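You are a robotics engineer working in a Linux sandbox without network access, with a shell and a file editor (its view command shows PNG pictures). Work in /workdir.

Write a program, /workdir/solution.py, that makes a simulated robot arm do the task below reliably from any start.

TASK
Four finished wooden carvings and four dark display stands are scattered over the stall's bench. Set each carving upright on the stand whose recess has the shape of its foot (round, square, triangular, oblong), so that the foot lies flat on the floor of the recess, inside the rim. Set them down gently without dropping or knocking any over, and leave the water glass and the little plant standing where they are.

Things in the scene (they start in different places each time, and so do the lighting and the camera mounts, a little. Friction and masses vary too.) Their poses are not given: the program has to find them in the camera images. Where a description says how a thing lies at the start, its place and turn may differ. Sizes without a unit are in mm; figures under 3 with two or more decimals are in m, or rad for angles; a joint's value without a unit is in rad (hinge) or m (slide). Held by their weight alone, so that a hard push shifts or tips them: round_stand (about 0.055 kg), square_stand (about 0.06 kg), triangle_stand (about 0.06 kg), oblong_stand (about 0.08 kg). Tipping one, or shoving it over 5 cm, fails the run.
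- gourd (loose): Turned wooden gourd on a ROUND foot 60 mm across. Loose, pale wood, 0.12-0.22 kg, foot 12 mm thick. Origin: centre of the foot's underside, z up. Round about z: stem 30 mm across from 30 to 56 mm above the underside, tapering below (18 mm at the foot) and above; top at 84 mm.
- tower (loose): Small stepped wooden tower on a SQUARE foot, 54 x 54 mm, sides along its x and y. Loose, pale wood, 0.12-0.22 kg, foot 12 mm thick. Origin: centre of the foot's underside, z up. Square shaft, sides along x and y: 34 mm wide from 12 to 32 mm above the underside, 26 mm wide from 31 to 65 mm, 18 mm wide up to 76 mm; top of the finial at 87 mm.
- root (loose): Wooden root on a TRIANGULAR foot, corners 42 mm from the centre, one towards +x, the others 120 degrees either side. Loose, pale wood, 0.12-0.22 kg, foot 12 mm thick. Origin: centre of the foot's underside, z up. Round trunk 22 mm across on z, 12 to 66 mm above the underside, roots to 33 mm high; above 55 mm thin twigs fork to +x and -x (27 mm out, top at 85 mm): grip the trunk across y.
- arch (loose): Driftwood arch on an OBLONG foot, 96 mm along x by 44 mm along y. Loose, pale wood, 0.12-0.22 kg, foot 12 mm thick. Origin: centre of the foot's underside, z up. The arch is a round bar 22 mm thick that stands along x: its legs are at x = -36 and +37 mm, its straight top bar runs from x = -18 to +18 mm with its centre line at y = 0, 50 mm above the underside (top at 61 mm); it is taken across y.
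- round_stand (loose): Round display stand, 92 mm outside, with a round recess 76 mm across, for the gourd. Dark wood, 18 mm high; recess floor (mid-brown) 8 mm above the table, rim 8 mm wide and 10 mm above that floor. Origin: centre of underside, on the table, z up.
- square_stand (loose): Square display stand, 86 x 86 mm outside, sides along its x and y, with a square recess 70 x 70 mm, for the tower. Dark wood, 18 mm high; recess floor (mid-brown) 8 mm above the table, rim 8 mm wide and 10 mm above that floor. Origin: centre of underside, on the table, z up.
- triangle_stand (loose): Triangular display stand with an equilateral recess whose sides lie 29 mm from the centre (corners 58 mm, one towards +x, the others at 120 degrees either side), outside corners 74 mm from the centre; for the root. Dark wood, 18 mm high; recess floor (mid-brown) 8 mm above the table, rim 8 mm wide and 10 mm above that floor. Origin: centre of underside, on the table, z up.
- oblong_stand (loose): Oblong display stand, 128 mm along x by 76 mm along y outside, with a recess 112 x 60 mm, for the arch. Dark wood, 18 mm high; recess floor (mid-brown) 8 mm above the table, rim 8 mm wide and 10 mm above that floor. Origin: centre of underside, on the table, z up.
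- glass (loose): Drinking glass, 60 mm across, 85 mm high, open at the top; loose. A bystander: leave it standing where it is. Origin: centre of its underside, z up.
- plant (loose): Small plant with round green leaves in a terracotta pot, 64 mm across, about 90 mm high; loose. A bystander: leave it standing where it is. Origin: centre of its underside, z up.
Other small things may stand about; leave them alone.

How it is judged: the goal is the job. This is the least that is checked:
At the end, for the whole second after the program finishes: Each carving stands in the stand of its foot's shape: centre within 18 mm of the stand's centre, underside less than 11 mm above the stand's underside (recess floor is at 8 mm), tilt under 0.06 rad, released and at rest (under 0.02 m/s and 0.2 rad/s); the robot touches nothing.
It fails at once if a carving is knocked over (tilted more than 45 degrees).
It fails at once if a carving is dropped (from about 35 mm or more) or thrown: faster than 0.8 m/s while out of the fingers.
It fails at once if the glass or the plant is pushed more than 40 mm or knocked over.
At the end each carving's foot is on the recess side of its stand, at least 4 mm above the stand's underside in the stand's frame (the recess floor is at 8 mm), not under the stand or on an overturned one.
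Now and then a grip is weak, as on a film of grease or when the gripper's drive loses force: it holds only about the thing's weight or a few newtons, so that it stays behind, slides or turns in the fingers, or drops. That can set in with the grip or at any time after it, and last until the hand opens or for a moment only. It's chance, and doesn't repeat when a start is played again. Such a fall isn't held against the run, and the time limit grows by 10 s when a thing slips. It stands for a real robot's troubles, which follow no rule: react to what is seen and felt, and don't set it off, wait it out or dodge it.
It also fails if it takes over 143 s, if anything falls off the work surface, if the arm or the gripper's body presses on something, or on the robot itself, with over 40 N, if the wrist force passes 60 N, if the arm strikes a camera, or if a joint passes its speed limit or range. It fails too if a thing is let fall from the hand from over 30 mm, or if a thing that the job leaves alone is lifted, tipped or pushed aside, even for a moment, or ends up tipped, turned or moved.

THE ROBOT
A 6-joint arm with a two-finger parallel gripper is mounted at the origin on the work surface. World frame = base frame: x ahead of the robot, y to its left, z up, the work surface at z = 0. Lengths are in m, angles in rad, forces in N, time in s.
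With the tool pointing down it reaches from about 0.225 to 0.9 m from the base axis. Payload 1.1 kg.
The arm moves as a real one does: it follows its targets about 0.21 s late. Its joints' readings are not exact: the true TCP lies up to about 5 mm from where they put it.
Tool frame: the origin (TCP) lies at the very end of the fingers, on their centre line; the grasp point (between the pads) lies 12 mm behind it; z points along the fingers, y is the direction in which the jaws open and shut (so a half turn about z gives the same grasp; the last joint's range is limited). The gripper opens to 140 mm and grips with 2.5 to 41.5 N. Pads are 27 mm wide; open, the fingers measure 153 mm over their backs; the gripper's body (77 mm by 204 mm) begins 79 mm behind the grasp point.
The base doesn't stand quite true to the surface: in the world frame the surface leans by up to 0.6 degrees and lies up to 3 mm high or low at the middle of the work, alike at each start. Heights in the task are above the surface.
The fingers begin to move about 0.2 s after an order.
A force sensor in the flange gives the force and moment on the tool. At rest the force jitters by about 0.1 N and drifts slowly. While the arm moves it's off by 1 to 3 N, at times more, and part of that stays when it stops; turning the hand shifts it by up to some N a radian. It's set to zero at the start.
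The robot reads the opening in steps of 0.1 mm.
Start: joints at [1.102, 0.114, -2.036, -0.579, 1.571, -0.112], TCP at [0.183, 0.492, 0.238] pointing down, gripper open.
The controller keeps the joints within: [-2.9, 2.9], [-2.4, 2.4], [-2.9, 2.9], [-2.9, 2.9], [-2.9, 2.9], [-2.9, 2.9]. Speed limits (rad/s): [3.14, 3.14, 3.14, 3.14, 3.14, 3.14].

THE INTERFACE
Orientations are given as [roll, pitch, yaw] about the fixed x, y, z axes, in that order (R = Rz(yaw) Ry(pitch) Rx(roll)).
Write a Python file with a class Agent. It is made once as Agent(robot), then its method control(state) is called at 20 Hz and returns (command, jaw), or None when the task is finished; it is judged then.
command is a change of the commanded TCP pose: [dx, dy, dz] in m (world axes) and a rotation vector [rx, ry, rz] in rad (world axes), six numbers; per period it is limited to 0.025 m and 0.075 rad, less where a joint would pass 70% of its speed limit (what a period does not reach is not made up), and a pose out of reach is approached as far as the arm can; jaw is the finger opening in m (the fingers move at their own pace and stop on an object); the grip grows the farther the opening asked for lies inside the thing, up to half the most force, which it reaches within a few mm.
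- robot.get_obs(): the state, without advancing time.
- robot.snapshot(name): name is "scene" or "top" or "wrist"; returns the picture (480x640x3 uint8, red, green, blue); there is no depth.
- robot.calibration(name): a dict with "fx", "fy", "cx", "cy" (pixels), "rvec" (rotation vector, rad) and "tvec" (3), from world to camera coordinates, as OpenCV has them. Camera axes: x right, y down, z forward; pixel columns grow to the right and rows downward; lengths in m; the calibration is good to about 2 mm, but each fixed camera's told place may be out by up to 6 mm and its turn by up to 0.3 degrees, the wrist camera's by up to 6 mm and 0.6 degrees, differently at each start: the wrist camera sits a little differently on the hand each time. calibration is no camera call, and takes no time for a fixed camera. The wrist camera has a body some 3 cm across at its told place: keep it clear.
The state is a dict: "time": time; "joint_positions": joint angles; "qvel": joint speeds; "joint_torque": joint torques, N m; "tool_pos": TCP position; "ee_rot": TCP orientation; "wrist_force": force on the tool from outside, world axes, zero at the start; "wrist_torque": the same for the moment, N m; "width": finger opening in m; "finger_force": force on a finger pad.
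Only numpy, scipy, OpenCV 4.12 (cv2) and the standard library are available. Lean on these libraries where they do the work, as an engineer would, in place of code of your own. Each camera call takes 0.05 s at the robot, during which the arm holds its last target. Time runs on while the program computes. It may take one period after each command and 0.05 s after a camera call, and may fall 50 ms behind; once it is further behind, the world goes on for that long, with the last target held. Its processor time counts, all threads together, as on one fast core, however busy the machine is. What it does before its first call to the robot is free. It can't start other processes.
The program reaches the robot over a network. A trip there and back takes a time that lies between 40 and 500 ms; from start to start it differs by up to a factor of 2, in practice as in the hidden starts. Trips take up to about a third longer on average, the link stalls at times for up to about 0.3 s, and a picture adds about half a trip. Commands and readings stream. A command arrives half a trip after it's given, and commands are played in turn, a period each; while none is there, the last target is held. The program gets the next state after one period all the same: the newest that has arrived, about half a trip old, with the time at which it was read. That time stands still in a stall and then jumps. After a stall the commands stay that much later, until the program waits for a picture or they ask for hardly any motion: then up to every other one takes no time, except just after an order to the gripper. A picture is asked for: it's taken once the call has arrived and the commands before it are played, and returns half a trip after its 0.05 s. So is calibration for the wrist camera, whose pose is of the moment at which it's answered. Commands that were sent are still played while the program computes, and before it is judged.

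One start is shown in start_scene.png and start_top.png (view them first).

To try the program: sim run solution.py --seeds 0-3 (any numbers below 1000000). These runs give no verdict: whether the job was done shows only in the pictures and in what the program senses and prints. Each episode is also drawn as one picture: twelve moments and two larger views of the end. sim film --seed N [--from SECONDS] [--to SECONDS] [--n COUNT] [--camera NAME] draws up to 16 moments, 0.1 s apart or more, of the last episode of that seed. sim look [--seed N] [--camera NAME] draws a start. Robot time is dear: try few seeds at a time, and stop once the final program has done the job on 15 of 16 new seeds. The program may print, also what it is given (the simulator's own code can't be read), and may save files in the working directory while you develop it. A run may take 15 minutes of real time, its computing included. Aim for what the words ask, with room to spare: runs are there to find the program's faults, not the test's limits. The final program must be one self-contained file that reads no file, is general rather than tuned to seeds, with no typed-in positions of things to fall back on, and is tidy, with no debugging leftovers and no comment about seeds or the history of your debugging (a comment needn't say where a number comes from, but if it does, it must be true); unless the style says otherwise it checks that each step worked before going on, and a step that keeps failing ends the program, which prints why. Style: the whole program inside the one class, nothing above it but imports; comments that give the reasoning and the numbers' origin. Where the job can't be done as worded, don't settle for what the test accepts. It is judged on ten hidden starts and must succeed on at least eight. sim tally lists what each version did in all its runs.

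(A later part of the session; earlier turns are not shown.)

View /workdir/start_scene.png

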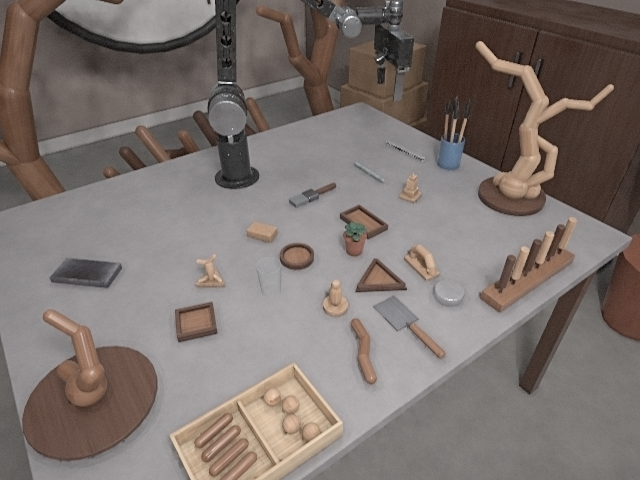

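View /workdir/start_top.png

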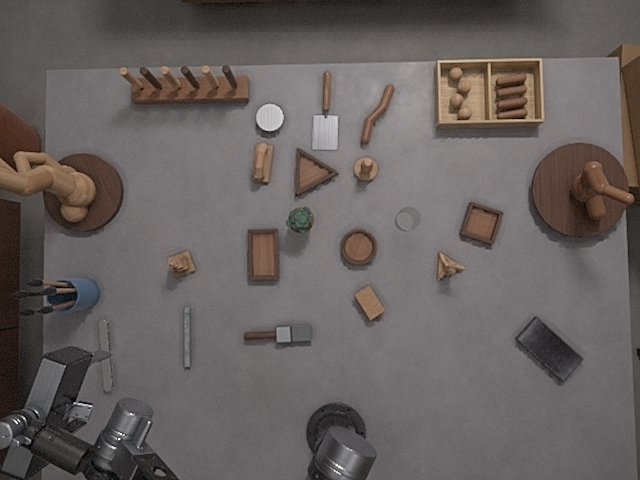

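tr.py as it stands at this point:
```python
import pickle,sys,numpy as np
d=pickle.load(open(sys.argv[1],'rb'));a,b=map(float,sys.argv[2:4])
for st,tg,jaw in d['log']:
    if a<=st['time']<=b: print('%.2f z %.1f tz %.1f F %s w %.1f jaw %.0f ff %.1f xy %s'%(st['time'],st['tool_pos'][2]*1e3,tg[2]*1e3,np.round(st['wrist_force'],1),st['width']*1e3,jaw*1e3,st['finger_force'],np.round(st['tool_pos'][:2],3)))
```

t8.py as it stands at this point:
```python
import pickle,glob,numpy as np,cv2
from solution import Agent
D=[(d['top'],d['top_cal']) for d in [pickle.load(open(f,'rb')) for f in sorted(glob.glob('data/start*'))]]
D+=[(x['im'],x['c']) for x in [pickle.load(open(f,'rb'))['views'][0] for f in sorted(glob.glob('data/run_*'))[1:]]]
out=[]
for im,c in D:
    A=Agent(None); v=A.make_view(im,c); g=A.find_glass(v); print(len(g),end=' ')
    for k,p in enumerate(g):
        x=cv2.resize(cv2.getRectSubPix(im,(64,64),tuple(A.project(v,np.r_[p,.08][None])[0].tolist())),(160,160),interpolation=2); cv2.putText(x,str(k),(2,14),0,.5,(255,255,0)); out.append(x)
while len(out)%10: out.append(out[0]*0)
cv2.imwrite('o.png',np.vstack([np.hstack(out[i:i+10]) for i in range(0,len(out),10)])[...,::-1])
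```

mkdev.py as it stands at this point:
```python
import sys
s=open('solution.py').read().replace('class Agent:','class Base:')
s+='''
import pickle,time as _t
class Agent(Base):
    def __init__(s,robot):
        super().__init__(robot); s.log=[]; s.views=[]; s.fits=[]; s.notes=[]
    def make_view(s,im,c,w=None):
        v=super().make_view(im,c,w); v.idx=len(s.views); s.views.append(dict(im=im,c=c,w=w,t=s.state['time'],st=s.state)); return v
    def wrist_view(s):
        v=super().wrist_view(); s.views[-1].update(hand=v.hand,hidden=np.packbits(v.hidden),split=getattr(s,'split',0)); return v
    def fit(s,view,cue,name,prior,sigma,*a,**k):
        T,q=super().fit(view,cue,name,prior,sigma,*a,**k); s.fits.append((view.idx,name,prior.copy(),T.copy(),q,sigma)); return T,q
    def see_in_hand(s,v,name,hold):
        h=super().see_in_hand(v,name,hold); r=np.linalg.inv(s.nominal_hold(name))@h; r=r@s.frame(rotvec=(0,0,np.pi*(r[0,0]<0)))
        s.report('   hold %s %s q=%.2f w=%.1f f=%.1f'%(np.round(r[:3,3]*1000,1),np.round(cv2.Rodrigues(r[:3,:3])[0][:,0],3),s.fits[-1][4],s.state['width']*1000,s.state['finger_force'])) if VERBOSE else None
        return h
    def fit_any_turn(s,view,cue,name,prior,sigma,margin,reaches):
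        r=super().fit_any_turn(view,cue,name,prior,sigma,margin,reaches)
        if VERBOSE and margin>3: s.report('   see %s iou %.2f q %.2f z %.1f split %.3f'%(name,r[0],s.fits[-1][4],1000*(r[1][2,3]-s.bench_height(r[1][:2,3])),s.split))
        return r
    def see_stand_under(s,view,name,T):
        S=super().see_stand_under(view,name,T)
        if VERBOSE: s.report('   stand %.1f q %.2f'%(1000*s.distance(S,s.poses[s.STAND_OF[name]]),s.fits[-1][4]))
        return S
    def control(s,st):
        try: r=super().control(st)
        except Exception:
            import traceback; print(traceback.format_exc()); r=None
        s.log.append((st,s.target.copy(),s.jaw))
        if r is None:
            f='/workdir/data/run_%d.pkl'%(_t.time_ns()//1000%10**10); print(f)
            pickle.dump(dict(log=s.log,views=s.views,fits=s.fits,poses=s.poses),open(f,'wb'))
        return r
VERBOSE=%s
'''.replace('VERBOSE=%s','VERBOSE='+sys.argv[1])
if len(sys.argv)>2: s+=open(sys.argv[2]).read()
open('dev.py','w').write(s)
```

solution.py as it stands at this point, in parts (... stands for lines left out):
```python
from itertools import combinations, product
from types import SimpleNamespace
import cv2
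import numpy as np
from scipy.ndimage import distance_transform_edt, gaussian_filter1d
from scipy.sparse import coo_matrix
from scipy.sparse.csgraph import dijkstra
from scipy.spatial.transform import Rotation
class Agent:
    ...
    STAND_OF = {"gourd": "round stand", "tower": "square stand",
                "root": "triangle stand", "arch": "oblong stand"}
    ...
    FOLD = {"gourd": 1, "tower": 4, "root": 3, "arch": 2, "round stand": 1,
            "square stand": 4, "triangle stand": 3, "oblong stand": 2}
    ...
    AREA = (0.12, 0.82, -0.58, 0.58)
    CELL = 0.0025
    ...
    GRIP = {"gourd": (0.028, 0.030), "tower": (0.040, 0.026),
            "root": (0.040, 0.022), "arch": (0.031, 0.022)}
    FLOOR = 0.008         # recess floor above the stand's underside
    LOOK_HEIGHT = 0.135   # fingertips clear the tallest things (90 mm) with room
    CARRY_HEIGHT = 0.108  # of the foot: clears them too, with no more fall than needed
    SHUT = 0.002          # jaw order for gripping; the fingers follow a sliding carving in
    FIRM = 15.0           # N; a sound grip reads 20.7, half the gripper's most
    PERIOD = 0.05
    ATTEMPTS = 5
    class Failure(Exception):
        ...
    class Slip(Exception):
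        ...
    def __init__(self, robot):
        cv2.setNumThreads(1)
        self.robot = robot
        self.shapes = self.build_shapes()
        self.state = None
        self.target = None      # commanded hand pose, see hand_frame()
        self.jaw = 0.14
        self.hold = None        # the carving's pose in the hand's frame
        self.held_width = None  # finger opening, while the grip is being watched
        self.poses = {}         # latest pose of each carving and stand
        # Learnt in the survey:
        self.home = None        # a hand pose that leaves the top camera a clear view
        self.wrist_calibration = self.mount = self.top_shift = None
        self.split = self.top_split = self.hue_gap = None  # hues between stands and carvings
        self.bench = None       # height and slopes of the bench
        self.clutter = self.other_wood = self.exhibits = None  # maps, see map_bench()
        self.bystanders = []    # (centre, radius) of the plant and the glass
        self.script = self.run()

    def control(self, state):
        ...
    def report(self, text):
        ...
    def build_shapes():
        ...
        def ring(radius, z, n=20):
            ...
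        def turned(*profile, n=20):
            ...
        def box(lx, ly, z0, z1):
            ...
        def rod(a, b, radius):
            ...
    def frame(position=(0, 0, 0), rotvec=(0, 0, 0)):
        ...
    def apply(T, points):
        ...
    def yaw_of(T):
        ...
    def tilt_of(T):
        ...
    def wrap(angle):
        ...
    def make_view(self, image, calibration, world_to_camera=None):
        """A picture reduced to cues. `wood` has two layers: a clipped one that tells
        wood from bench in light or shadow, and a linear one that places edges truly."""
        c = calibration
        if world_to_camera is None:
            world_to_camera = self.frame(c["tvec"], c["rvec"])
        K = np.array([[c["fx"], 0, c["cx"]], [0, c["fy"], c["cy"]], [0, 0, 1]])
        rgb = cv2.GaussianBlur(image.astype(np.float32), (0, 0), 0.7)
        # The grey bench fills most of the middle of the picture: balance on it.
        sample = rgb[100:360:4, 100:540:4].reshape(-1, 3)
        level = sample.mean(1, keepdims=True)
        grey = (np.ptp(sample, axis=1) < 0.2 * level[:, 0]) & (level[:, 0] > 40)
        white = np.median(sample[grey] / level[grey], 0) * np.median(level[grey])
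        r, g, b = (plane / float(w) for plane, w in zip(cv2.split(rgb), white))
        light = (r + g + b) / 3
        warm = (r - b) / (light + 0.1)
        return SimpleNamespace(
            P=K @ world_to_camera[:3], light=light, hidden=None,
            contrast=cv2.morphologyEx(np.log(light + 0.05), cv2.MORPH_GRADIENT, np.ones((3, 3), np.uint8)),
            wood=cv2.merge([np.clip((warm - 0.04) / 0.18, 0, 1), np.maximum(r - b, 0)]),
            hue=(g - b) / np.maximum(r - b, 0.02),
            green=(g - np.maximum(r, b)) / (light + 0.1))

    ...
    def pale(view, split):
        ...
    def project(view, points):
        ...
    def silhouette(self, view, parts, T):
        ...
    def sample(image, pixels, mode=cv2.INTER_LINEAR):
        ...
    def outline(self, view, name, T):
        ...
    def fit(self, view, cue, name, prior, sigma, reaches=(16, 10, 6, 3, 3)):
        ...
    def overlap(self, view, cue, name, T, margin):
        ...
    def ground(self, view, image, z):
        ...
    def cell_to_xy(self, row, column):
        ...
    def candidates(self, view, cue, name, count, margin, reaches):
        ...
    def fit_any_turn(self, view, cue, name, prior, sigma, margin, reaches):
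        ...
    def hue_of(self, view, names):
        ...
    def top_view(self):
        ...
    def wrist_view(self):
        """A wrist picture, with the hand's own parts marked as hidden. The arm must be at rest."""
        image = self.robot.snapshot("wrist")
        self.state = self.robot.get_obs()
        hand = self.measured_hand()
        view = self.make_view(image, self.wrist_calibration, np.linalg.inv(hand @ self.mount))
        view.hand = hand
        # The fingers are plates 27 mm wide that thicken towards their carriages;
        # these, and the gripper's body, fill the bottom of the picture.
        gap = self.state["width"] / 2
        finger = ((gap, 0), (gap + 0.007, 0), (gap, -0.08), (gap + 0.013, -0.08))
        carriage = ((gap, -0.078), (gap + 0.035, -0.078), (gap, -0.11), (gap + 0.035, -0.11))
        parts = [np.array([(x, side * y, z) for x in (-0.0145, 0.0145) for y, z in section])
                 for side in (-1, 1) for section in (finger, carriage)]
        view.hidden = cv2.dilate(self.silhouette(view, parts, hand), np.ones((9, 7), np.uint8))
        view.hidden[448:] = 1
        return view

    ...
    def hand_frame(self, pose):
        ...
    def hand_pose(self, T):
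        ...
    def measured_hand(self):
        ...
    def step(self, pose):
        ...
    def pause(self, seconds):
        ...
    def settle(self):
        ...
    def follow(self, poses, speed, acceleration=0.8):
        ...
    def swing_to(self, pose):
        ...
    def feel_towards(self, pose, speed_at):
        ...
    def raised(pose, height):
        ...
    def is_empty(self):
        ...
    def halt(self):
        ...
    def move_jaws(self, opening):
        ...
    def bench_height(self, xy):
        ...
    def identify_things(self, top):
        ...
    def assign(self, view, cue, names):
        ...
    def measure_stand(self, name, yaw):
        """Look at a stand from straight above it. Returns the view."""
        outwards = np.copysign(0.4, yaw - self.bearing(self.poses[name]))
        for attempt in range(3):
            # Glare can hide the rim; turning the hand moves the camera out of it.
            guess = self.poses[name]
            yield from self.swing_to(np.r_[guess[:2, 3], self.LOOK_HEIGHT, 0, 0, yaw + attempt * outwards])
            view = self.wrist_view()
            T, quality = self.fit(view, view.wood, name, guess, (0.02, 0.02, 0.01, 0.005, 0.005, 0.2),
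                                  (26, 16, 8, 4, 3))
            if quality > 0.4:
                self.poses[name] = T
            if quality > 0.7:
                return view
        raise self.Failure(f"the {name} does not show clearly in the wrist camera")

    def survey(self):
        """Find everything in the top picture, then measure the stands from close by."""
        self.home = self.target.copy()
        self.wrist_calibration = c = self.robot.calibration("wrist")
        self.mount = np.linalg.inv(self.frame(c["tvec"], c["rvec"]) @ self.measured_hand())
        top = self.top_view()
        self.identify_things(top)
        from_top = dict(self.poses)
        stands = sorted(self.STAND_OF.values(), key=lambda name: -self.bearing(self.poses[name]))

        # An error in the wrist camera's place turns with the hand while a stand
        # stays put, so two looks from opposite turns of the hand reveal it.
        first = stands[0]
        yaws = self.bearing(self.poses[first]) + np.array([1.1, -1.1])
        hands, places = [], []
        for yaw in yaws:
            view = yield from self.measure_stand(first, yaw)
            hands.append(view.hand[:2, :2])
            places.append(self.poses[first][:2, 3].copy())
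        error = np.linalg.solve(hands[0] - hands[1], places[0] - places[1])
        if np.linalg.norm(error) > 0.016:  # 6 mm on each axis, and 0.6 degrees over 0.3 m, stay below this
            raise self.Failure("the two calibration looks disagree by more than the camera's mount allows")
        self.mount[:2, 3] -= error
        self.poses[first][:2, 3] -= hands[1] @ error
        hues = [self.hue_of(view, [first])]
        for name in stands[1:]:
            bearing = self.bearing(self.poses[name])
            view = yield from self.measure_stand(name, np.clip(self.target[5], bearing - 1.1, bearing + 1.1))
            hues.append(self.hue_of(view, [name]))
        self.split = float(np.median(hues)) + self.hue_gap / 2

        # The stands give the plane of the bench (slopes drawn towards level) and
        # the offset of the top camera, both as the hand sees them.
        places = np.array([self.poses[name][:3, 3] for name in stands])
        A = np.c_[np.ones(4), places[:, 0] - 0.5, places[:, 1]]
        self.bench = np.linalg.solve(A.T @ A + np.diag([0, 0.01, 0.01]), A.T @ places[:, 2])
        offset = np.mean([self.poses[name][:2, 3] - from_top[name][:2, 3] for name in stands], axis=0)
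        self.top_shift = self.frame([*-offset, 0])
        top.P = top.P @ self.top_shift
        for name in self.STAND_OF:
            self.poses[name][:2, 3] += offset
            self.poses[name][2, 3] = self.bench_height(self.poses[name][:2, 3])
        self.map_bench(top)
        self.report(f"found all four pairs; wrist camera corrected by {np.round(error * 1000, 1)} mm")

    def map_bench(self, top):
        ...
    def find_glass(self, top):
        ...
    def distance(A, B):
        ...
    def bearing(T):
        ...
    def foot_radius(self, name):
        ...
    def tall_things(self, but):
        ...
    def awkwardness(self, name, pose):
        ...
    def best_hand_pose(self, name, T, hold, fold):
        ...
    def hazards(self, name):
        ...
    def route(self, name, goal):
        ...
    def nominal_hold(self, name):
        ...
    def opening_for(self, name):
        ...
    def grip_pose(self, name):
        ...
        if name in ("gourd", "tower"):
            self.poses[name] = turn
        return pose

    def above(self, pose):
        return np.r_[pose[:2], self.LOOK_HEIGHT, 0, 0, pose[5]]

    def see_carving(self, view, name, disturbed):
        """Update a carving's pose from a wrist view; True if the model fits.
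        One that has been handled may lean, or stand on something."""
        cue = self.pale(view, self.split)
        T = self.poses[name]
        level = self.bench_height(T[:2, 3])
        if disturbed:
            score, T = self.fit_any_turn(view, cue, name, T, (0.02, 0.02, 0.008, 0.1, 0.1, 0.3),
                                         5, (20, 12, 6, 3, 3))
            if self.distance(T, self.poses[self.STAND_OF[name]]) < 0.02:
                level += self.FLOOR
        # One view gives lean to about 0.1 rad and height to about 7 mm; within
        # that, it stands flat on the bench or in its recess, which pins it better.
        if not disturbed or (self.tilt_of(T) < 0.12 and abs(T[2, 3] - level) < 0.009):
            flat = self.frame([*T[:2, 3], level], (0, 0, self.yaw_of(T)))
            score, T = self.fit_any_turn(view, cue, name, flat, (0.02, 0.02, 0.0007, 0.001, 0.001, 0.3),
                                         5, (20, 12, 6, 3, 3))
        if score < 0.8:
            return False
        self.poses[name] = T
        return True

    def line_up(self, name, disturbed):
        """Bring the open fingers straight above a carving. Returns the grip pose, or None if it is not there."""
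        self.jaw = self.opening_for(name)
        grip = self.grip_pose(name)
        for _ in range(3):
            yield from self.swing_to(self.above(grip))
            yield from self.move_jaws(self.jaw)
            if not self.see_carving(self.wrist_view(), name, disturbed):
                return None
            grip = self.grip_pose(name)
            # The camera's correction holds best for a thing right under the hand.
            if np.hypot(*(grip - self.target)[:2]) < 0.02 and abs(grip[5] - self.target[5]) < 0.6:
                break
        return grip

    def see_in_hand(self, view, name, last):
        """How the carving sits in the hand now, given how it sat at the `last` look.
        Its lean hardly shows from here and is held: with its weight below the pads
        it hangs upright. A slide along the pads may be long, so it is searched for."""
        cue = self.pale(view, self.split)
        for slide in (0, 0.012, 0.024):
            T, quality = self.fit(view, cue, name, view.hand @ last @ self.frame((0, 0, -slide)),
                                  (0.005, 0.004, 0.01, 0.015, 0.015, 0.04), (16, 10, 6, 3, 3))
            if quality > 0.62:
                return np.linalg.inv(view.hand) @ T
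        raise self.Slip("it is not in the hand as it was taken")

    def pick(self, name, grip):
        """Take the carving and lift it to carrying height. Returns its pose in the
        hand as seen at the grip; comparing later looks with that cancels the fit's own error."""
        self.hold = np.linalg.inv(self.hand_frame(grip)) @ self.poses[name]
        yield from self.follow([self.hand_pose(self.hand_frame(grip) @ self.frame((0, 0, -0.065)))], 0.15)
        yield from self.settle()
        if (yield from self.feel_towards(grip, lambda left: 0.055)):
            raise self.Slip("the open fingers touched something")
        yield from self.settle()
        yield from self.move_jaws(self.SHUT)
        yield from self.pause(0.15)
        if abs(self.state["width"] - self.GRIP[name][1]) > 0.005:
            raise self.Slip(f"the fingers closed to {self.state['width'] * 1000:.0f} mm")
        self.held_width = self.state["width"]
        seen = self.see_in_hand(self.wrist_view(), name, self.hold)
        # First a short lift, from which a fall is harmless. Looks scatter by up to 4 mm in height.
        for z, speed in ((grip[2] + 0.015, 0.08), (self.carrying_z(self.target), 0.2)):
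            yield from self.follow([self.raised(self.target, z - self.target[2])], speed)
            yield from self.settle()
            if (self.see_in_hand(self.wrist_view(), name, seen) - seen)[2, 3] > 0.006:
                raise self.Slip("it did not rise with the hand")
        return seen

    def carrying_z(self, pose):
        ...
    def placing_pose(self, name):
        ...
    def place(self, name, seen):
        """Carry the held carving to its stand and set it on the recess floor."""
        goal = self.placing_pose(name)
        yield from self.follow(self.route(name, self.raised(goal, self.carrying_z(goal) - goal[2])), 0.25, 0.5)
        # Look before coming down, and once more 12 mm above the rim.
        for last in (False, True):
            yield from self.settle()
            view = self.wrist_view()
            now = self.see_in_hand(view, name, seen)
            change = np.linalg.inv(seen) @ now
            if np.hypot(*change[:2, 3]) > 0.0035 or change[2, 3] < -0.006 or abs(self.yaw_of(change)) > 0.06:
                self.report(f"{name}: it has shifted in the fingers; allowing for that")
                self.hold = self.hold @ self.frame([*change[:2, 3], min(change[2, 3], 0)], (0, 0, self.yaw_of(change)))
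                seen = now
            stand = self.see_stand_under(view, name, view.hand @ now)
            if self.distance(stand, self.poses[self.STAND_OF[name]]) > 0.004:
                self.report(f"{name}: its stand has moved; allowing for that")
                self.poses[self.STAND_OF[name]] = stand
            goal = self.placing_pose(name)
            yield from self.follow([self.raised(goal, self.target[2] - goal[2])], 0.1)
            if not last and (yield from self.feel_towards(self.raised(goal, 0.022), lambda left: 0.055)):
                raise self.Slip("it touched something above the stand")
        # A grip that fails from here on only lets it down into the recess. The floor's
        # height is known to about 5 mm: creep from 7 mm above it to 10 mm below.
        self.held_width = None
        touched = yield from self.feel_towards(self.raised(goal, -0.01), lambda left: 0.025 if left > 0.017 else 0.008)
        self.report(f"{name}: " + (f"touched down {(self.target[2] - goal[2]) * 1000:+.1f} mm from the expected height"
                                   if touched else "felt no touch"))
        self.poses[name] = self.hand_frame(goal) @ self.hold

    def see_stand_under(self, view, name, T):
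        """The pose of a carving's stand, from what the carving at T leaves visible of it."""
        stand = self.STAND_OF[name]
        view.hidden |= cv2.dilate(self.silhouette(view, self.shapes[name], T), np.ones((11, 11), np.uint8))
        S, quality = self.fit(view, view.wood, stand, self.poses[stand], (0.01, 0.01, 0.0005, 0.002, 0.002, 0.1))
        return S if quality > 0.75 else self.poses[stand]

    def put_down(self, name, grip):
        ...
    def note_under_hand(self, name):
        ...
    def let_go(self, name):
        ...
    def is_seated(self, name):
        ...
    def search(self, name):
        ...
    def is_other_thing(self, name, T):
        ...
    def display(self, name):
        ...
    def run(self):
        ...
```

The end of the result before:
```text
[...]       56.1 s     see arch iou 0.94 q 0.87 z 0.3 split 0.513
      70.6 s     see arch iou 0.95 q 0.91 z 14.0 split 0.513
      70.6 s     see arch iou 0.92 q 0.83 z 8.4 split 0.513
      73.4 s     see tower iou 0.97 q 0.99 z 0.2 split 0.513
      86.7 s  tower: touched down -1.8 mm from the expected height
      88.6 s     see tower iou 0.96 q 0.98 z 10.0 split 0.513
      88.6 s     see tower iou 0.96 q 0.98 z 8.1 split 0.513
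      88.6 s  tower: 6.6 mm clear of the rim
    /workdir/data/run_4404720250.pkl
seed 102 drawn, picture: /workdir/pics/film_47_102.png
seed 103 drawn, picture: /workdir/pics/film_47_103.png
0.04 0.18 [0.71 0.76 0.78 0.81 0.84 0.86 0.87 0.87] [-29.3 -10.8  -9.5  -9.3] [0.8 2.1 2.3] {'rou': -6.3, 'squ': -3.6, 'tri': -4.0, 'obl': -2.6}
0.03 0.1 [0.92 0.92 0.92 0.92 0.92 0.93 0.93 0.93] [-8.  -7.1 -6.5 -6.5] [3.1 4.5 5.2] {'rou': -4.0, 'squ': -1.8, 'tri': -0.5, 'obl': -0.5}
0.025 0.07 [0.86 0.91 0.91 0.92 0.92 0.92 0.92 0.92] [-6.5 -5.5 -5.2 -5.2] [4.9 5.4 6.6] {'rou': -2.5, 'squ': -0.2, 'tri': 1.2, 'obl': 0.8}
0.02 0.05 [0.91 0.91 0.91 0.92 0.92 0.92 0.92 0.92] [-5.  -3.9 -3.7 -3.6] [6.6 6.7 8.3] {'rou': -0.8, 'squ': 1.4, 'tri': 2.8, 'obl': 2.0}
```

```bash
cd /workdir; cat > t10.py <<'E'
import pickle,numpy as np,cv2
from solution import Agent
A=Agent(None);rows=[]
for f,t in [('data/run_4394617030.pkl',81.9),('data/run_4404720250.pkl',33.6),('data/run_4404720250.pkl',39.8),('data/run_3746791488.pkl',58.3-1.9)]:
    d=pickle.load(open(f,'rb'));i=int(np.argmin([abs(x['t']-t) for x in d['views']]));x=d['views'][i];v=A.make_view(x['im'],x['c'],x['w'])
    v.hidden=np.unpackbits(x['hidden']).reshape(480,640); im=x['im'].copy()
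    j,n,p,T,q,s=[e for e in d['fits'] if e[0]==i and 'stand' not in e[1]][-1];print(x['t'],x['split'],q,(np.linalg.inv(x['hand'])@T)[:3,3])
    for p in A.project(v,A.apply(T,A.outline(v,n,T)[0])).round().astype(int): im[p[1],p[0]]=255,0,0
    w=np.s_[170:330,250:440]
    rows.append(np.hstack([im[w][...,::-1],cv2.cvtColor((A.pale(v,x['split'])[...,0]*255).astype(np.uint8),8)[w],cv2.applyColorMap(np.clip((v.hue-.2)/.6*255,0,255).astype(np.uint8),2)[w]]))
cv2.imwrite('o1.png',cv2.resize(np.vstack(rows),None,fx=2.5,fy=2.5))
E
python3 t10.py; python3 tr.py data/run_4404720250.pkl 52.6 54.2 | awk 'NR%3==0'
```

View /workdir/o1.png

```text
81.875 0.46501101553440094 0.6916666666666667 [-0.00223109 -0.00022753  0.13532768]
33.8333 0.5131700336933136 0.8043478260869565 [ 0.00222773 -0.00028529  0.03631886]
39.7583 0.5131700336933136 0.8345864661654135 [-0.00234304  0.00072618  0.04299787]
56.2083 0.4167272001504898 0.9626168224299065 [-0.00140255  0.00061017  0.04147482]
52.81 z 27.7 tz 28.4 F [-4.3 -1.7 -0.9] w 21.6 jaw 2 ff 4.9 xy [0.613 0.009]
52.97 z 27.7 tz 28.4 F [-4.  -1.8 -1.5] w 21.6 jaw 2 ff 4.9 xy [0.613 0.009]
53.11 z 28.1 tz 28.4 F [-4.4 -1.9 -1.4] w 21.7 jaw 2 ff 4.9 xy [0.613 0.009]
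53.27 z 28.7 tz 27.2 F [-4.4 -2.  -1. ] w 21.7 jaw 2 ff 4.9 xy [0.613 0.009]
53.41 z 28.9 tz 25.4 F [-4.7 -2.  -0.7] w 21.7 jaw 2 ff 4.9 xy [0.613 0.009]
53.57 z 28.7 tz 23.6 F [-4.6 -1.8  0.1] w 21.7 jaw 2 ff 4.9 xy [0.613 0.009]
53.71 z 26.9 tz 22.3 F [-4.5 -1.1 -1.5] w 21.3 jaw 2 ff 5.0 xy [0.614 0.009]
53.86 z 24.9 tz 22.3 F [-4.5 -1.6  0.4] w 21.0 jaw 44 ff 4.9 xy [0.614 0.009]
54.01 z 23.7 tz 22.3 F [-4.6 -1.7  0.3] w 21.0 jaw 44 ff 4.9 xy [0.614 0.009]
54.16 z 23.2 tz 22.3 F [-4.2 -1.4 -0.4] w 38.4 jaw 44 ff 0.0 xy [0.614 0.009]
```

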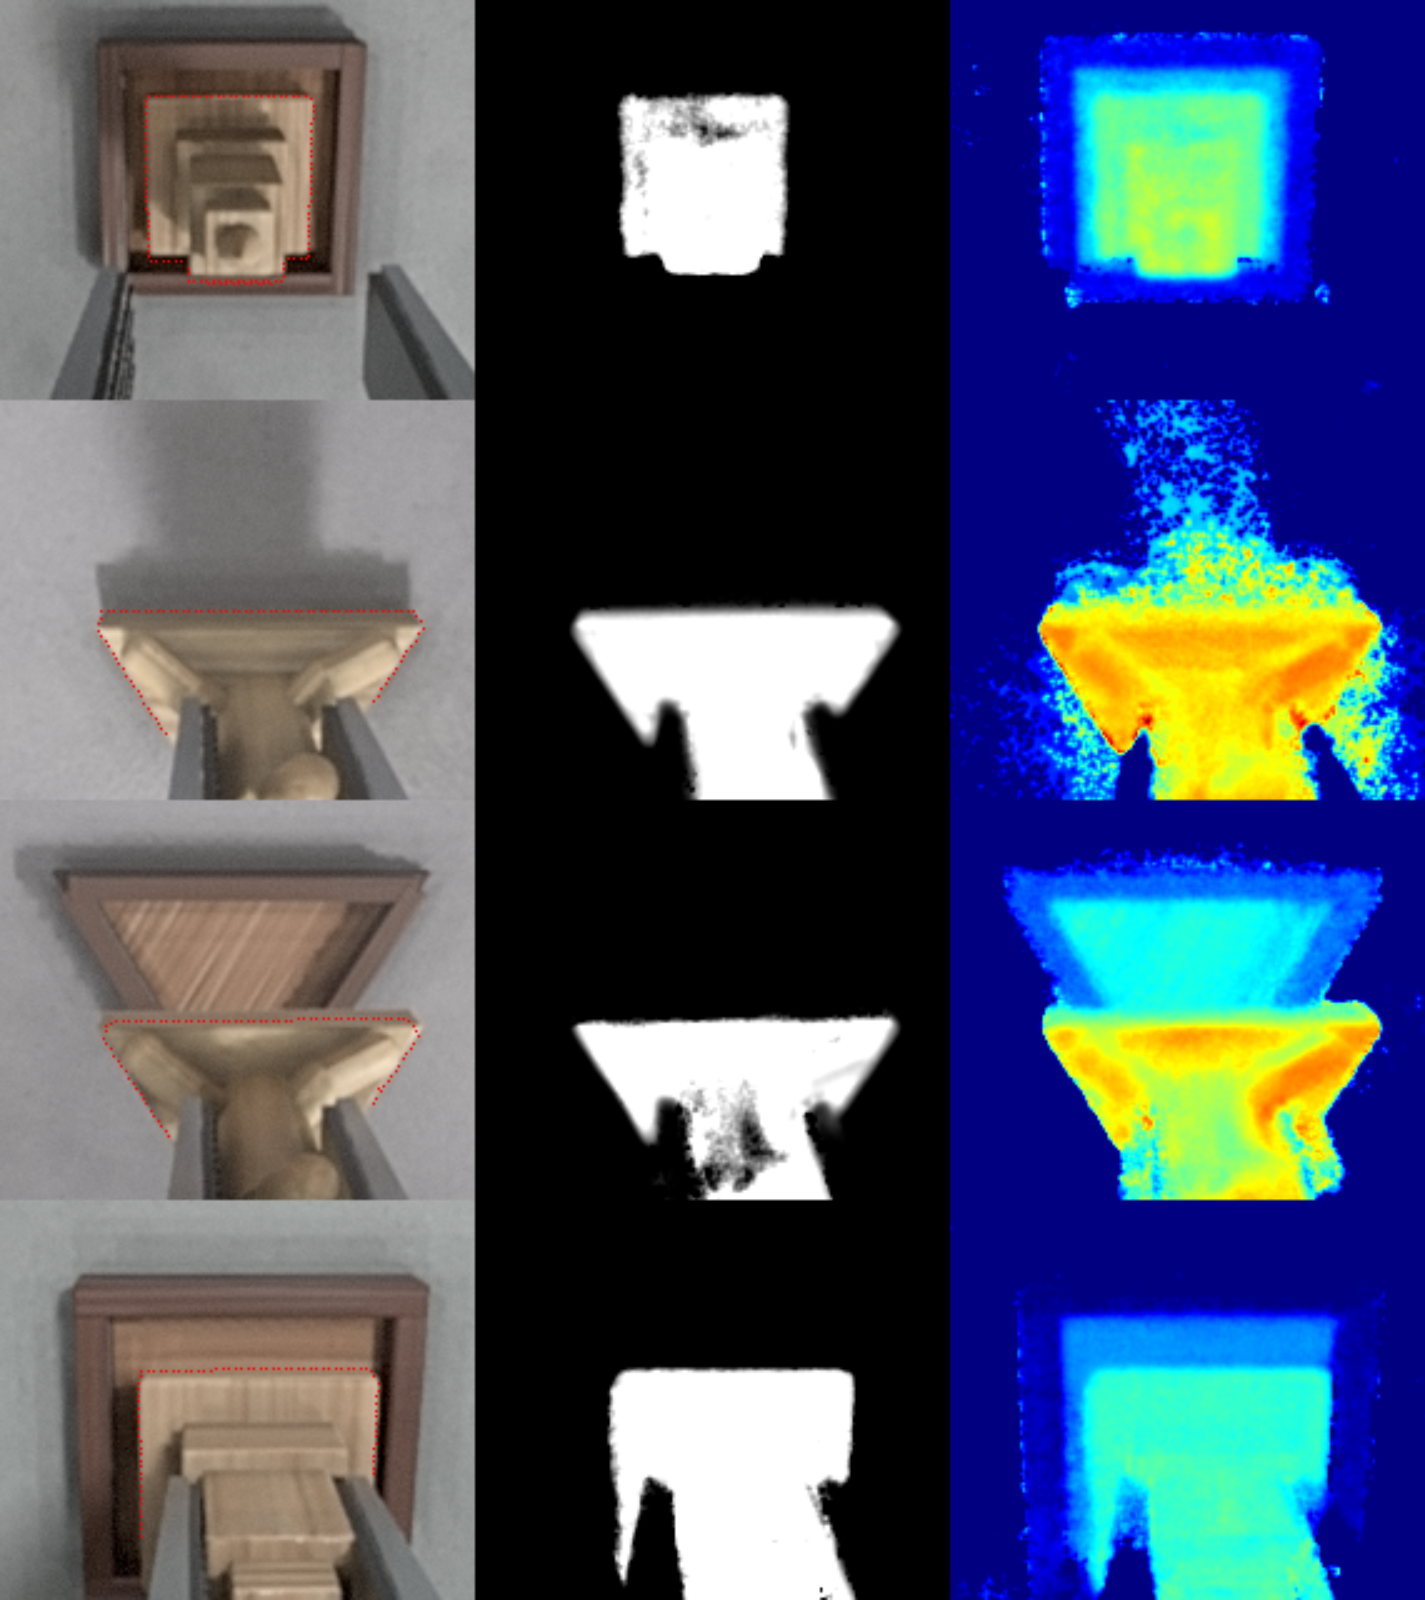

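```bash
cd /workdir; python3 - <<'E'
s=open('solution.py').read()
def rep(a,b,n=1):
    global s
    assert s.count(a)==n,(a,s.count(a)); s=s.replace(a,b)
def between(a,b,new):
    global s
    i=s.index(a); j=s.index(b,i); s=s[:i]+new+s[j:]
rep('''            wood=cv2.merge([np.clip((warm - 0.04) / 0.18, 0, 1), np.maximum(r - b, 0)]),
''','''            wood=cv2.merge([np.clip((warm - 0.04) / 0.18, 0, 1), np.maximum(r - b, 0)]),
            dull_wood=cv2.merge([np.clip((warm - 0.03) / 0.10, 0, 1), np.maximum(r - b, 0)]),
''')
rep('''a linear one that places edges truly."""''','''a linear one that places edges truly.
        `dull_wood` is clipped lower, to keep a stand's dark rim even under glare."""''')
rep("T, quality = self.fit(view, view.wood, name, guess","T, quality = self.fit(view, view.dull_wood, name, guess")
rep("self.fit(view, view.wood, stand,","self.fit(view, view.dull_wood, stand,")
rep('''            if quality > 0.4:
                self.poses[name] = T
            if quality > 0.7:
                return view
''','''            # Bench, arm and camera together put a stand within 14 mm of z = 0; a fit to the wrong edge does not.
            if quality > 0.4 and abs(T[2, 3]) < 0.014:
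                self.poses[name] = T
                if quality > 0.75:
                    self.stand_hues[name] = self.hue_of(view, [name])
                    return view
''')
rep("        hues = [self.hue_of(view, [first])]\n","")
rep('''            view = yield from self.measure_stand(name, np.clip(self.target[5], bearing - 1.1, bearing + 1.1))
            hues.append(self.hue_of(view, [name]))
        self.split = float(np.median(hues)) + self.hue_gap / 2
''','''            yield from self.measure_stand(name, np.clip(self.target[5], bearing - 1.1, bearing + 1.1))
''')
rep("        self.split = self.top_split = self.hue_gap = None  # hues between stands and carvings\n",
"        self.stand_hues = {}    # in the wrist camera\n        self.top_split = self.hue_gap = None  # see identify_things()\n")
rep("self.pale(view, self.split)","self.carving_cue(view)",3)
rep("    def see_carving(self",'''    def carving_cue(self, view):
        """The carvings' wood in a wrist view. Light from a stand reddens a carving's foot,
        so the split lies only just above that stand's hue, and lower where no stand is."""
        split = np.full(view.hue.shape, np.median(list(self.stand_hues.values())) - 0.01, np.float32)
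        for stand, hue in self.stand_hues.items():
            if self.distance(self.poses[stand], view.hand) < 0.25:
                area = cv2.dilate(self.silhouette(view, self.shapes[stand], self.poses[stand]), np.ones((9, 9), np.uint8))
                split[area > 0] = hue + min(self.hue_gap / 2, LIM)
        return self.pale(view, split)

    def see_carving(self''')
rep("np.diag([0, 0.01, 0.01])","np.diag([0, 0.02, 0.02])")
open('solution.py','w').write(s)
E
cat > r2.py <<'E'
import pickle,glob,numpy as np,cv2,sys
import solution
from solution import Agent
solution.LIM=float(sys.argv[1])
first=[];seat=[];ch=[];bad=[];st=[]
for f in sorted(glob.glob('data/run_*'))[1:]:
    if f[-8:-4] in('8232','5548','6517','8991'): continue
    d=pickle.load(open(f,'rb')); A=Agent(None); x=d['views'][0]; A.identify_things(A.make_view(x['im'],x['c'])); prev=None
    zs=[]
    for i,x in enumerate(d['views']):
        if 'hidden' not in x: continue
        F=[e for e in d['fits'] if e[0]==i]
        v=A.make_view(x['im'],x['c'],x['w']); v.hidden=np.unpackbits(x['hidden']).reshape(480,640); v.hand=x['hand']
        n,p,sg=F[0][1],F[0][2],F[0][5]
        if 'stand' in n:
            A.poses[n]=F[0][3]; A.stand_hues[n]=A.hue_of(v,[n]); continue
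        for k in A.STAND_OF.values():
            later=[e for e in d['fits'] if e[1]==k and e[5][0]==.01]
            if later: A.poses[k]=later[0][2]
        if sg[0]<.006:
            try:
                if prev is None: prev=A.see_in_hand(v,n,np.linalg.inv(v.hand)@p); continue
                c=np.linalg.inv(prev)@A.see_in_hand(v,n,prev); ch.append((np.hypot(*c[:2,3])*1000,c[2,3]*1000,f[-8:-4],i,n))
            except A.Slip: bad.append((f[-8:-4],i,n))
            continue
        prev=None
        if sg[2]==.002: continue
        q,T=max(((e[4],e[3]) for e in F if e[1]==n),key=lambda e:e[0])
        if q<.5: continue
        cue=A.carving_cue(v)
        if sg[2]==.0007: first.append((round(float(A.fit_any_turn(v,cue,n,p,sg,5,(20,12,6,3,3))[0]),2),f[-8:-4],i,n))
        else:
            s1,T1=A.fit_any_turn(v,cue,n,p,sg,5,(20,12,6,3,3)); seat.append((round(float(s1),2),round(float(A.tilt_of(T1)),2),f[-8:-4],i,n))
print('LIM',solution.LIM,len(first),len(seat),len(ch),'lost',bad)
print(' first',sorted(first)[:4]); print(' seat',sorted(seat)[:5]); print(' tilt',sorted(seat,key=lambda e:-e[1])[:4])
r=lambda L:[(round(float(e[0]),1),round(float(e[1]),1))+e[2:] for e in L]
print(' dxy',r(sorted(ch)[-4:])); print(' dz',r(sorted(ch,key=lambda e:e[1])[:8]))
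E
for l in 0.03 0.04 0.055; do python3 r2.py $l > r2_$l.txt 2>&1 & done; wait; cat r2_*.txt
```

```text
LIM 0.03 74 100 238 lost [('0472', 27, 'root')]
 first [(0.91, '1488', 37, 'arch'), (0.92, '2328', 6, 'arch'), (0.92, '6410', 18, 'arch'), (0.93, '1012', 18, 'arch')]
 seat [(0.87, 0.06, '0472', 29, 'root'), (0.89, 0.12, '1144', 20, 'arch'), (0.91, 0.13, '2328', 22, 'gourd'), (0.92, 0.12, '0250', 29, 'arch'), (0.92, 0.14, '1012', 23, 'arch')]
 tilt [(0.98, 0.2, '2328', 23, 'gourd'), (0.98, 0.19, '2328', 24, 'gourd'), (0.92, 0.14, '1012', 23, 'arch'), (0.96, 0.13, '2975', 29, 'arch')]
 dxy [(4.5, 9.6, '2328', 48, 'root'), (4.7, 10.8, '7584', 20, 'root'), (4.8, 9.3, '7941', 10, 'root'), (20.2, 22.6, '0472', 28, 'root')]
 dz [(2.5, -26.2, '8795', 37, 'gourd'), (3.2, -21.0, '8795', 38, 'gourd'), (0.1, -13.5, '7584', 8, 'gourd'), (1.6, -5.1, '8795', 20, 'root'), (0.5, -3.0, '6410', 14, 'root'), (0.9, -2.3, '0738', 28, 'root'), (1.9, -2.2, '6410', 15, 'root'), (1.2, -2.2, '2328', 27, 'gourd')]
LIM 0.04 74 100 239 lost []
 first [(0.91, '1488', 37, 'arch'), (0.92, '2328', 6, 'arch'), (0.92, '6410', 18, 'arch'), (0.93, '1012', 18, 'arch')]
 seat [(0.87, 0.03, '0472', 29, 'root'), (0.91, 0.12, '1144', 20, 'arch'), (0.91, 0.12, '2328', 22, 'gourd'), (0.93, 0.08, '1488', 39, 'arch'), (0.93, 0.11, '0250', 29, 'arch')]
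 tilt [(0.98, 0.2, '2328', 23, 'gourd'), (0.97, 0.2, '2328', 24, 'gourd'), (0.94, 0.13, '1012', 23, 'arch'), (0.91, 0.12, '1144', 20, 'arch')]
 dxy [(3.9, 9.0, '7584', 20, 'root'), (4.1, 8.2, '7941', 10, 'root'), (12.2, 12.8, '0472', 27, 'root'), (12.3, 13.8, '0472', 28, 'root')]
 dz [(2.3, -26.4, '8795', 37, 'gourd'), (3.0, -21.3, '8795', 38, 'gourd'), (0.1, -13.5, '7584', 8, 'gourd'), (1.2, -4.0, '8795', 20, 'root'), (0.5, -3.0, '6410', 14, 'root'), (1.3, -2.9, '0738', 28, 'root'), (1.6, -2.6, '6410', 15, 'root'), (0.9, -1.7, '7030', 16, 'root')]
LIM 0.055 74 100 239 lost []
 first [(0.91, '1488', 37, 'arch'), (0.92, '2328', 6, 'arch'), (0.92, '6410', 18, 'arch'), (0.93, '1012', 18, 'arch')]
 seat [(0.92, 0.16, '2328', 22, 'gourd'), (0.93, 0.07, '2328', 17, 'arch'), (0.93, 0.08, '1488', 39, 'arch'), (0.94, 0.01, '1488', 10, 'root'), (0.94, 0.02, '0472', 29, 'root')]
 tilt [(0.98, 0.2, '2328', 23, 'gourd'), (0.98, 0.2, '2328', 24, 'gourd'), (0.92, 0.16, '2328', 22, 'gourd'), (0.95, 0.12, '1012', 23, 'arch')]
 dxy [(2.8, 6.6, '7584', 20, 'root'), (2.8, 5.5, '7941', 10, 'root'), (3.0, 4.1, '5693', 16, 'root'), (4.3, 5.9, '0472', 28, 'root')]
 dz [(2.2, -26.4, '8795', 37, 'gourd'), (2.7, -21.0, '8795', 38, 'gourd'), (0.1, -13.5, '7584', 8, 'gourd'), (2.2, -4.0, '0738', 28, 'root'), (1.1, -3.3, '6410', 15, 'root'), (0.5, -3.0, '6410', 14, 'root'), (0.6, -2.5, '8795', 20, 'root'), (1.0, -2.3, '3597', 28, 'root')]
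```

```bash
cd /workdir; for l in 0.062 0.07 0.1; do python3 r2.py $l > r2_$l.txt 2>&1 & done; wait; cat r2_0.062.txt r2_0.07.txt r2_0.1.txt
```

```text
LIM 0.062 74 100 239 lost []
 first [(0.91, '1488', 37, 'arch'), (0.92, '2328', 6, 'arch'), (0.92, '6410', 18, 'arch'), (0.93, '1012', 18, 'arch')]
 seat [(0.92, 0.05, '2328', 17, 'arch'), (0.92, 0.15, '2328', 22, 'gourd'), (0.93, 0.01, '4605', 23, 'tower'), (0.93, 0.03, '7030', 34, 'tower'), (0.93, 0.08, '1488', 39, 'arch')]
 tilt [(0.98, 0.2, '2328', 23, 'gourd'), (0.98, 0.2, '2328', 24, 'gourd'), (0.92, 0.15, '2328', 22, 'gourd'), (0.94, 0.12, '1012', 23, 'arch')]
 dxy [(2.6, -21.1, '8795', 38, 'gourd'), (2.6, 3.3, '5693', 16, 'root'), (2.7, -4.7, '0738', 28, 'root'), (3.8, 5.3, '0472', 28, 'root')]
 dz [(2.2, -26.0, '8795', 37, 'gourd'), (2.6, -21.1, '8795', 38, 'gourd'), (0.1, -13.5, '7584', 8, 'gourd'), (2.7, -4.7, '0738', 28, 'root'), (0.9, -3.6, '6410', 15, 'root'), (0.5, -3.0, '6410', 14, 'root'), (1.7, -2.9, '0738', 29, 'root'), (1.4, -2.8, '3597', 28, 'root')]
LIM 0.07 74 100 239 lost []
 first [(0.91, '1488', 37, 'arch'), (0.92, '2328', 6, 'arch'), (0.92, '6410', 18, 'arch'), (0.93, '1012', 18, 'arch')]
 seat [(0.91, 0.03, '7030', 34, 'tower'), (0.92, 0.02, '7030', 33, 'tower'), (0.92, 0.02, '7030', 36, 'tower'), (0.92, 0.16, '2328', 22, 'gourd'), (0.93, 0.01, '4605', 23, 'tower')]
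 tilt [(0.97, 0.2, '2328', 23, 'gourd'), (0.98, 0.2, '2328', 24, 'gourd'), (0.92, 0.16, '2328', 22, 'gourd'), (0.95, 0.12, '1012', 23, 'arch')]
 dxy [(2.3, -3.3, '7030', 31, 'tower'), (2.5, -21.4, '8795', 38, 'gourd'), (2.7, -4.7, '0738', 28, 'root'), (3.1, 4.4, '0472', 28, 'root')]
 dz [(2.2, -25.7, '8795', 37, 'gourd'), (2.5, -21.4, '8795', 38, 'gourd'), (0.1, -13.5, '7584', 8, 'gourd'), (2.7, -4.7, '0738', 28, 'root'), (0.6, -3.9, '6410', 15, 'root'), (2.3, -3.3, '7030', 31, 'tower'), (1.7, -3.1, '3597', 28, 'root'), (0.5, -3.0, '6410', 14, 'root')]
LIM 0.1 74 100 239 lost []
 first [(0.91, '1488', 37, 'arch'), (0.92, '2328', 6, 'arch'), (0.92, '6410', 18, 'arch'), (0.93, '1012', 18, 'arch')]
 seat [(0.9, 0.03, '7030', 34, 'tower'), (0.92, 0.02, '7030', 33, 'tower'), (0.92, 0.02, '7030', 36, 'tower'), (0.92, 0.05, '7941', 17, 'arch'), (0.93, 0.01, '1144', 26, 'root')]
 tilt [(0.98, 0.2, '2328', 23, 'gourd'), (0.98, 0.2, '2328', 24, 'gourd'), (0.95, 0.19, '2328', 22, 'gourd'), (0.95, 0.12, '1012', 23, 'arch')]
 dxy [(2.3, -21.4, '8795', 38, 'gourd'), (2.7, 3.8, '0472', 28, 'root'), (2.7, -4.7, '0738', 28, 'root'), (3.3, -4.9, '0250', 17, 'root')]
 dz [(2.2, -25.0, '8795', 37, 'gourd'), (2.3, -21.4, '8795', 38, 'gourd'), (0.1, -13.5, '7584', 8, 'gourd'), (3.3, -4.9, '0250', 17, 'root'), (2.7, -4.7, '0738', 28, 'root'), (0.0, -4.7, '6410', 15, 'root'), (2.3, -3.3, '7030', 31, 'tower'), (1.5, -3.1, '7030', 10, 'arch')]
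```

```bash
cd /workdir; python3 - <<'E'
s=open('solution.py').read()
def rep(a,b,n=1):
    global s
    assert s.count(a)==n,(a,s.count(a)); s=s.replace(a,b)
def between(a,b,new):
    global s
    i=s.index(a); j=s.index(b,i); s=s[:i]+new+s[j:]
between("            if self.distance(self.poses[stand], view.hand) < 0.25","        return self.pale(view, split)",'''            if self.distance(self.poses[stand], view.hand) < 0.45:
                area = self.silhouette(view, self.shapes[stand], self.poses[stand])
                split[cv2.dilate(area, np.ones((9, 9), np.uint8)) > 0] = hue + min(self.hue_gap / 2, 0.065)
''')
rep("view.hidden[448:] = 1","view.hidden[440:] = 1")
between("        if disturbed:\n            score, T","    def line_up",'''        score = 0.0
        if disturbed:
            pitch = 0.02 if name == "arch" else 0.1  # the arch's lean lengthwise does not show from above
            score, T = self.fit_any_turn(view, cue, name, T, (0.02, 0.02, 0.008, 0.1, pitch, 0.3),
                                         5, (20, 12, 6, 3, 3))
            if self.distance(T, self.poses[self.STAND_OF[name]]) < 0.02:
                level += self.FLOOR
        # One view gives lean to about 0.1 rad and height to about 7 mm; within
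        # that, it stands flat on the bench or in its recess, which pins it better.
        if not disturbed or (self.tilt_of(T) < 0.11 and abs(T[2, 3] - level) < 0.009):
            flat = self.frame([*T[:2, 3], level], (0, 0, self.yaw_of(T)))
            flat_score, T = self.fit_any_turn(view, cue, name, flat, (0.02, 0.02, 0.0007, 0.001, 0.001, 0.3),
                                              5, (20, 12, 6, 3, 3))
            score = max(score, flat_score)
        # The right carving scores about 0.9 or more, another thing or a toppled one about 0.7.
        if score < 0.8:
            return False
        self.poses[name] = T
        return True

''')
rep("Looks scatter by up to 4 mm in height.","Looks scatter by up to 5 mm in height.")
rep("- seen)[2, 3] > 0.006:","- seen)[2, 3] > 0.007:")
rep('''            if np.hypot(*change[:2, 3]) > 0.0035 or change[2, 3] < -0.006 or abs(self.yaw_of(change)) > 0.06:
''','''            # Smaller changes are within the scatter of the looks, and it cannot have slid upwards.
            moved = np.hypot(*change[:2, 3]) > 0.0045 or change[2, 3] < -0.007 or abs(self.yaw_of(change)) > 0.06
            if moved and change[2, 3] < 0.004:
''')
rep('''        goal = self.placing_pose(name)
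        yield from self.follow(self.route(''','''        goal = self.placing_pose(name)
        lowest = goal[2] - 0.01
        yield from self.follow(self.route(''')
rep('''        touched = yield from self.feel_towards(self.raised(goal, -0.01), lambda left: 0.025 if left > 0.017 else 0.008)
''','''        depth = goal[2] - lowest
        touched = yield from self.feel_towards(self.raised(goal, -depth),
                                               lambda left: 0.025 if left > depth + 0.007 else 0.008)
''')
open('solution.py','w').write(s)
s=open('mkdev.py').read()
s=s.replace("z %.1f split %.3f","z %.1f").replace(",s.split))","))")
open('mkdev.py','w').write(s)
E
awk 'length>120' solution.py; python3 mkdev.py 0; sim run dev.py --seeds 100 | grep -v drawn;  sim run solution.py --seeds 200-203 | grep -v drawn
```

```text
seed 100: ran (77.29 s, 0.37 s of it while the program computed)
  peaks (forces smoothed over 0.04 s; joint_speed as a share of its limit): {'wrist_N': 11.7, 'joint_speed': 0.48}
  printed:
      11.2 s  found all four pairs; wrist camera corrected by [-4.8 -0.8] mm
      25.1 s  tower: touched down -0.1 mm from the expected height
      27.0 s  tower: 7.1 mm clear of the rim
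      40.4 s  root: touched down +1.2 mm from the expected height
      42.3 s  root: 3.8 mm clear of the rim
      56.2 s  arch: touched down +3.1 mm from the expected height
      58.0 s  arch: 5.9 mm clear of the rim
      74.0 s  gourd: touched down +0.8 mm from the expected height
      75.9 s  gourd: 4.5 mm clear of the rim
      75.9 s  all four carvings stand in their stands
    /workdir/data/run_4758419987.pkl
1 run
seed 200: ran (78.63 s, 0.33 s of it while the program computed)
  peaks (forces smoothed over 0.04 s; joint_speed as a share of its limit): {'wrist_N': 7.85, 'joint_speed': 0.43}
  printed:
      11.4 s  found all four pairs; wrist camera corrected by [ 0.4 -2.9] mm
      25.4 s  arch: touched down +0.4 mm from the expected height
      27.4 s  arch: 5.6 mm clear of the rim
      40.9 s  gourd: touched down +1.2 mm from the expected height
      42.9 s  gourd: 4.6 mm clear of the rim
      56.9 s  tower: touched down +1.4 mm from the expected height
      58.7 s  tower: 7.1 mm clear of the rim
      75.5 s  root: touched down +1.8 mm from the expected height
      77.3 s  root: 4.0 mm clear of the rim
      77.3 s  all four carvings stand in their stands
seed 201: ran (83.03 s, 0.3 s of it while the program computed)
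  peaks (forces smoothed over 0.04 s; joint_speed as a share of its limit): {'wrist_N': 11.08, 'joint_speed': 0.37}
  printed:
      11.8 s  found all four pairs; wrist camera corrected by [-2.1 -0.9] mm
      26.6 s  tower: touched down -0.6 mm from the expected height
      28.5 s  tower: 7.0 mm clear of the rim
      42.9 s  root: touched down +2.0 mm from the expected height
      44.7 s  root: 6.9 mm clear of the rim
      60.8 s  gourd: touched down +1.7 mm from the expected height
      62.8 s  gourd: 4.5 mm clear of the rim
      79.7 s  arch: touched down -1.8 mm from the expected height
      81.7 s  arch: 6.9 mm clear of the rim
      81.7 s  all four carvings stand in their stands
seed 202: ran (83.63 s, 0.28 s of it while the program computed)
  peaks (forces smoothed over 0.04 s; joint_speed as a share of its limit): {'wrist_N': 10.0, 'joint_speed': 0.46}
  printed:
      11.4 s  found all four pairs; wrist camera corrected by [-5.1 -2.8] mm
      26.5 s  gourd: touched down +1.5 mm from the expected height
      28.4 s  gourd: 7.2 mm clear of the rim
      45.0 s  arch: touched down +0.4 mm from the expected height
      46.9 s  arch: 5.6 mm clear of the rim
      63.6 s  root: touched down +0.1 mm from the expected height
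      65.5 s  root: 5.6 mm clear of the rim
      80.3 s  tower: touched down +0.2 mm from the expected height
      82.3 s  tower: 6.7 mm clear of the rim
      82.3 s  all four carvings stand in their stands
seed 203: ran (82.13 s, 0.27 s of it while the program computed)
  peaks (forces smoothed over 0.04 s; joint_speed as a share of its limit): {'wrist_N': 9.29, 'joint_speed': 0.37}
  printed:
      11.6 s  found all four pairs; wrist camera corrected by [-3.1  0.2] mm
      25.7 s  arch: touched down +0.2 mm from the expected height
      27.6 s  arch: 7.6 mm clear of the rim
      43.6 s  root: touched down +1.9 mm from the expected height
      45.6 s  root: 4.9 mm clear of the rim
      60.5 s  tower: touched down +0.8 mm from the expected height
      62.5 s  tower: 7.2 mm clear of the rim
      78.9 s  gourd: touched down +3.5 mm from the expected height
      80.8 s  gourd: 5.3 mm clear of the rim
      80.8 s  all four carvings stand in their stands
4 run
```

```bash
cd /workdir; sim run solution.py --seeds 204-215 > final.log; grep -vE 'drawn|printed|found all' final.log | sed -E 's/ from the expected height//; s/peaks \(.*\): //' | awk '/touched down|clear of/{printf "%s ", $3 ($4=="touched"?$6:"gap" $4); next}{print}'
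```

```text
seed 204: ran (85.05 s, 0.34 s of it while the program computed)
  {'wrist_N': 8.49, 'joint_speed': 0.45}
root:+1.9 root:gap5.9 gourd:+1.1 gourd:gap7.7       49.6 s  tower: the grip is weak
tower:+2.4 tower:gap7.2 arch:+1.7 arch:gap7.5       83.7 s  all four carvings stand in their stands
seed 205: ran (78.16 s, 0.28 s of it while the program computed)
  {'wrist_N': 7.22, 'joint_speed': 0.38}
tower:-1.2 tower:gap7.2 gourd:+3.8 gourd:gap6.4 arch:+2.5 arch:gap7.1 root:+3.2 root:gap7.4       76.8 s  all four carvings stand in their stands
seed 206: ran (94.69 s, 0.4 s of it while the program computed)
  {'wrist_N': 13.86, 'joint_speed': 0.46}
arch:-3.5 arch:gap4.7 gourd:+3.5 gourd:gap3.6       52.9 s  root: the grip is weak
root:-3.7 root:gap3.4 tower:-1.7 tower:gap3.7       93.4 s  all four carvings stand in their stands
seed 207: ran (89.54 s, 0.38 s of it while the program computed)
  {'wrist_N': 6.62, 'joint_speed': 0.38}
root:-0.2 root:gap5.4 arch:+1.1 arch:gap7.0       52.8 s  tower: the grip is weak
tower:+0.7 tower:gap7.0 gourd:+2.6 gourd:gap5.6       88.2 s  all four carvings stand in their stands
seed 208: ran (80.96 s, 0.29 s of it while the program computed)
  {'wrist_N': 13.03, 'joint_speed': 0.48}
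arch:+0.6 arch:gap5.2 gourd:+2.9 gourd:gap5.5 tower:-0.9 tower:gap6.6 root:-0.5 root:gap4.4       79.6 s  all four carvings stand in their stands
seed 209: ran (79.47 s, 0.33 s of it while the program computed)
  {'wrist_N': 7.88, 'joint_speed': 0.45}
root:+2.4 root:gap6.1 gourd:+1.7 gourd:gap7.4 tower:+1.0 tower:gap7.1 arch:+1.0 arch:gap6.8       78.2 s  all four carvings stand in their stands
seed 210: ran (82.86 s, 0.32 s of it while the program computed)
  {'wrist_N': 11.2, 'joint_speed': 0.39}
tower:+5.9 tower:gap6.5 gourd:+2.0 gourd:gap6.5 arch:-0.8 arch:gap6.6 root:+1.8 root:gap4.4       81.5 s  all four carvings stand in their stands
seed 211: ran (84.24 s, 0.29 s of it while the program computed)
  {'wrist_N': 9.63, 'joint_speed': 0.45}
gourd:+5.1 gourd:gap5.3 root:-0.1 root:gap4.2 arch:-1.1 arch:gap5.4 tower:+0.2 tower:gap4.2       82.9 s  all four carvings stand in their stands
seed 212: ran (78.02 s, 0.38 s of it while the program computed)
  {'wrist_N': 9.47, 'joint_speed': 0.53}
arch:+1.7 arch:gap6.2 tower:+2.6 tower:gap5.4 gourd:+1.4 gourd:gap6.9 root:+0.2 root:gap7.3       76.6 s  all four carvings stand in their stands
seed 213: ran (81.9 s, 0.26 s of it while the program computed)
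  {'wrist_N': 8.12, 'joint_speed': 0.37}
arch:+1.1 arch:gap7.4 root:-0.3 root:gap6.1 gourd:+0.7 gourd:gap5.5 tower:-1.4 tower:gap7.5       80.6 s  all four carvings stand in their stands
seed 214: ran (87.28 s, 0.32 s of it while the program computed)
  {'wrist_N': 8.9, 'joint_speed': 0.52}
gourd:+1.4 gourd:gap7.4 arch:+0.4 arch:gap7.7       50.3 s  root: the grip is weak
root:+2.4 root:gap7.3 tower:+2.5 tower:gap6.3       86.0 s  all four carvings stand in their stands
seed 215: ran (84.39 s, 0.37 s of it while the program computed)
  {'wrist_N': 10.39, 'joint_speed': 0.37}
gourd:+1.7 gourd:gap6.9 root:-0.3 root:gap7.2 tower:+2.5 tower:gap5.1 arch:+3.1 arch:gap7.3       83.1 s  all four carvings stand in their stands
12 run
```

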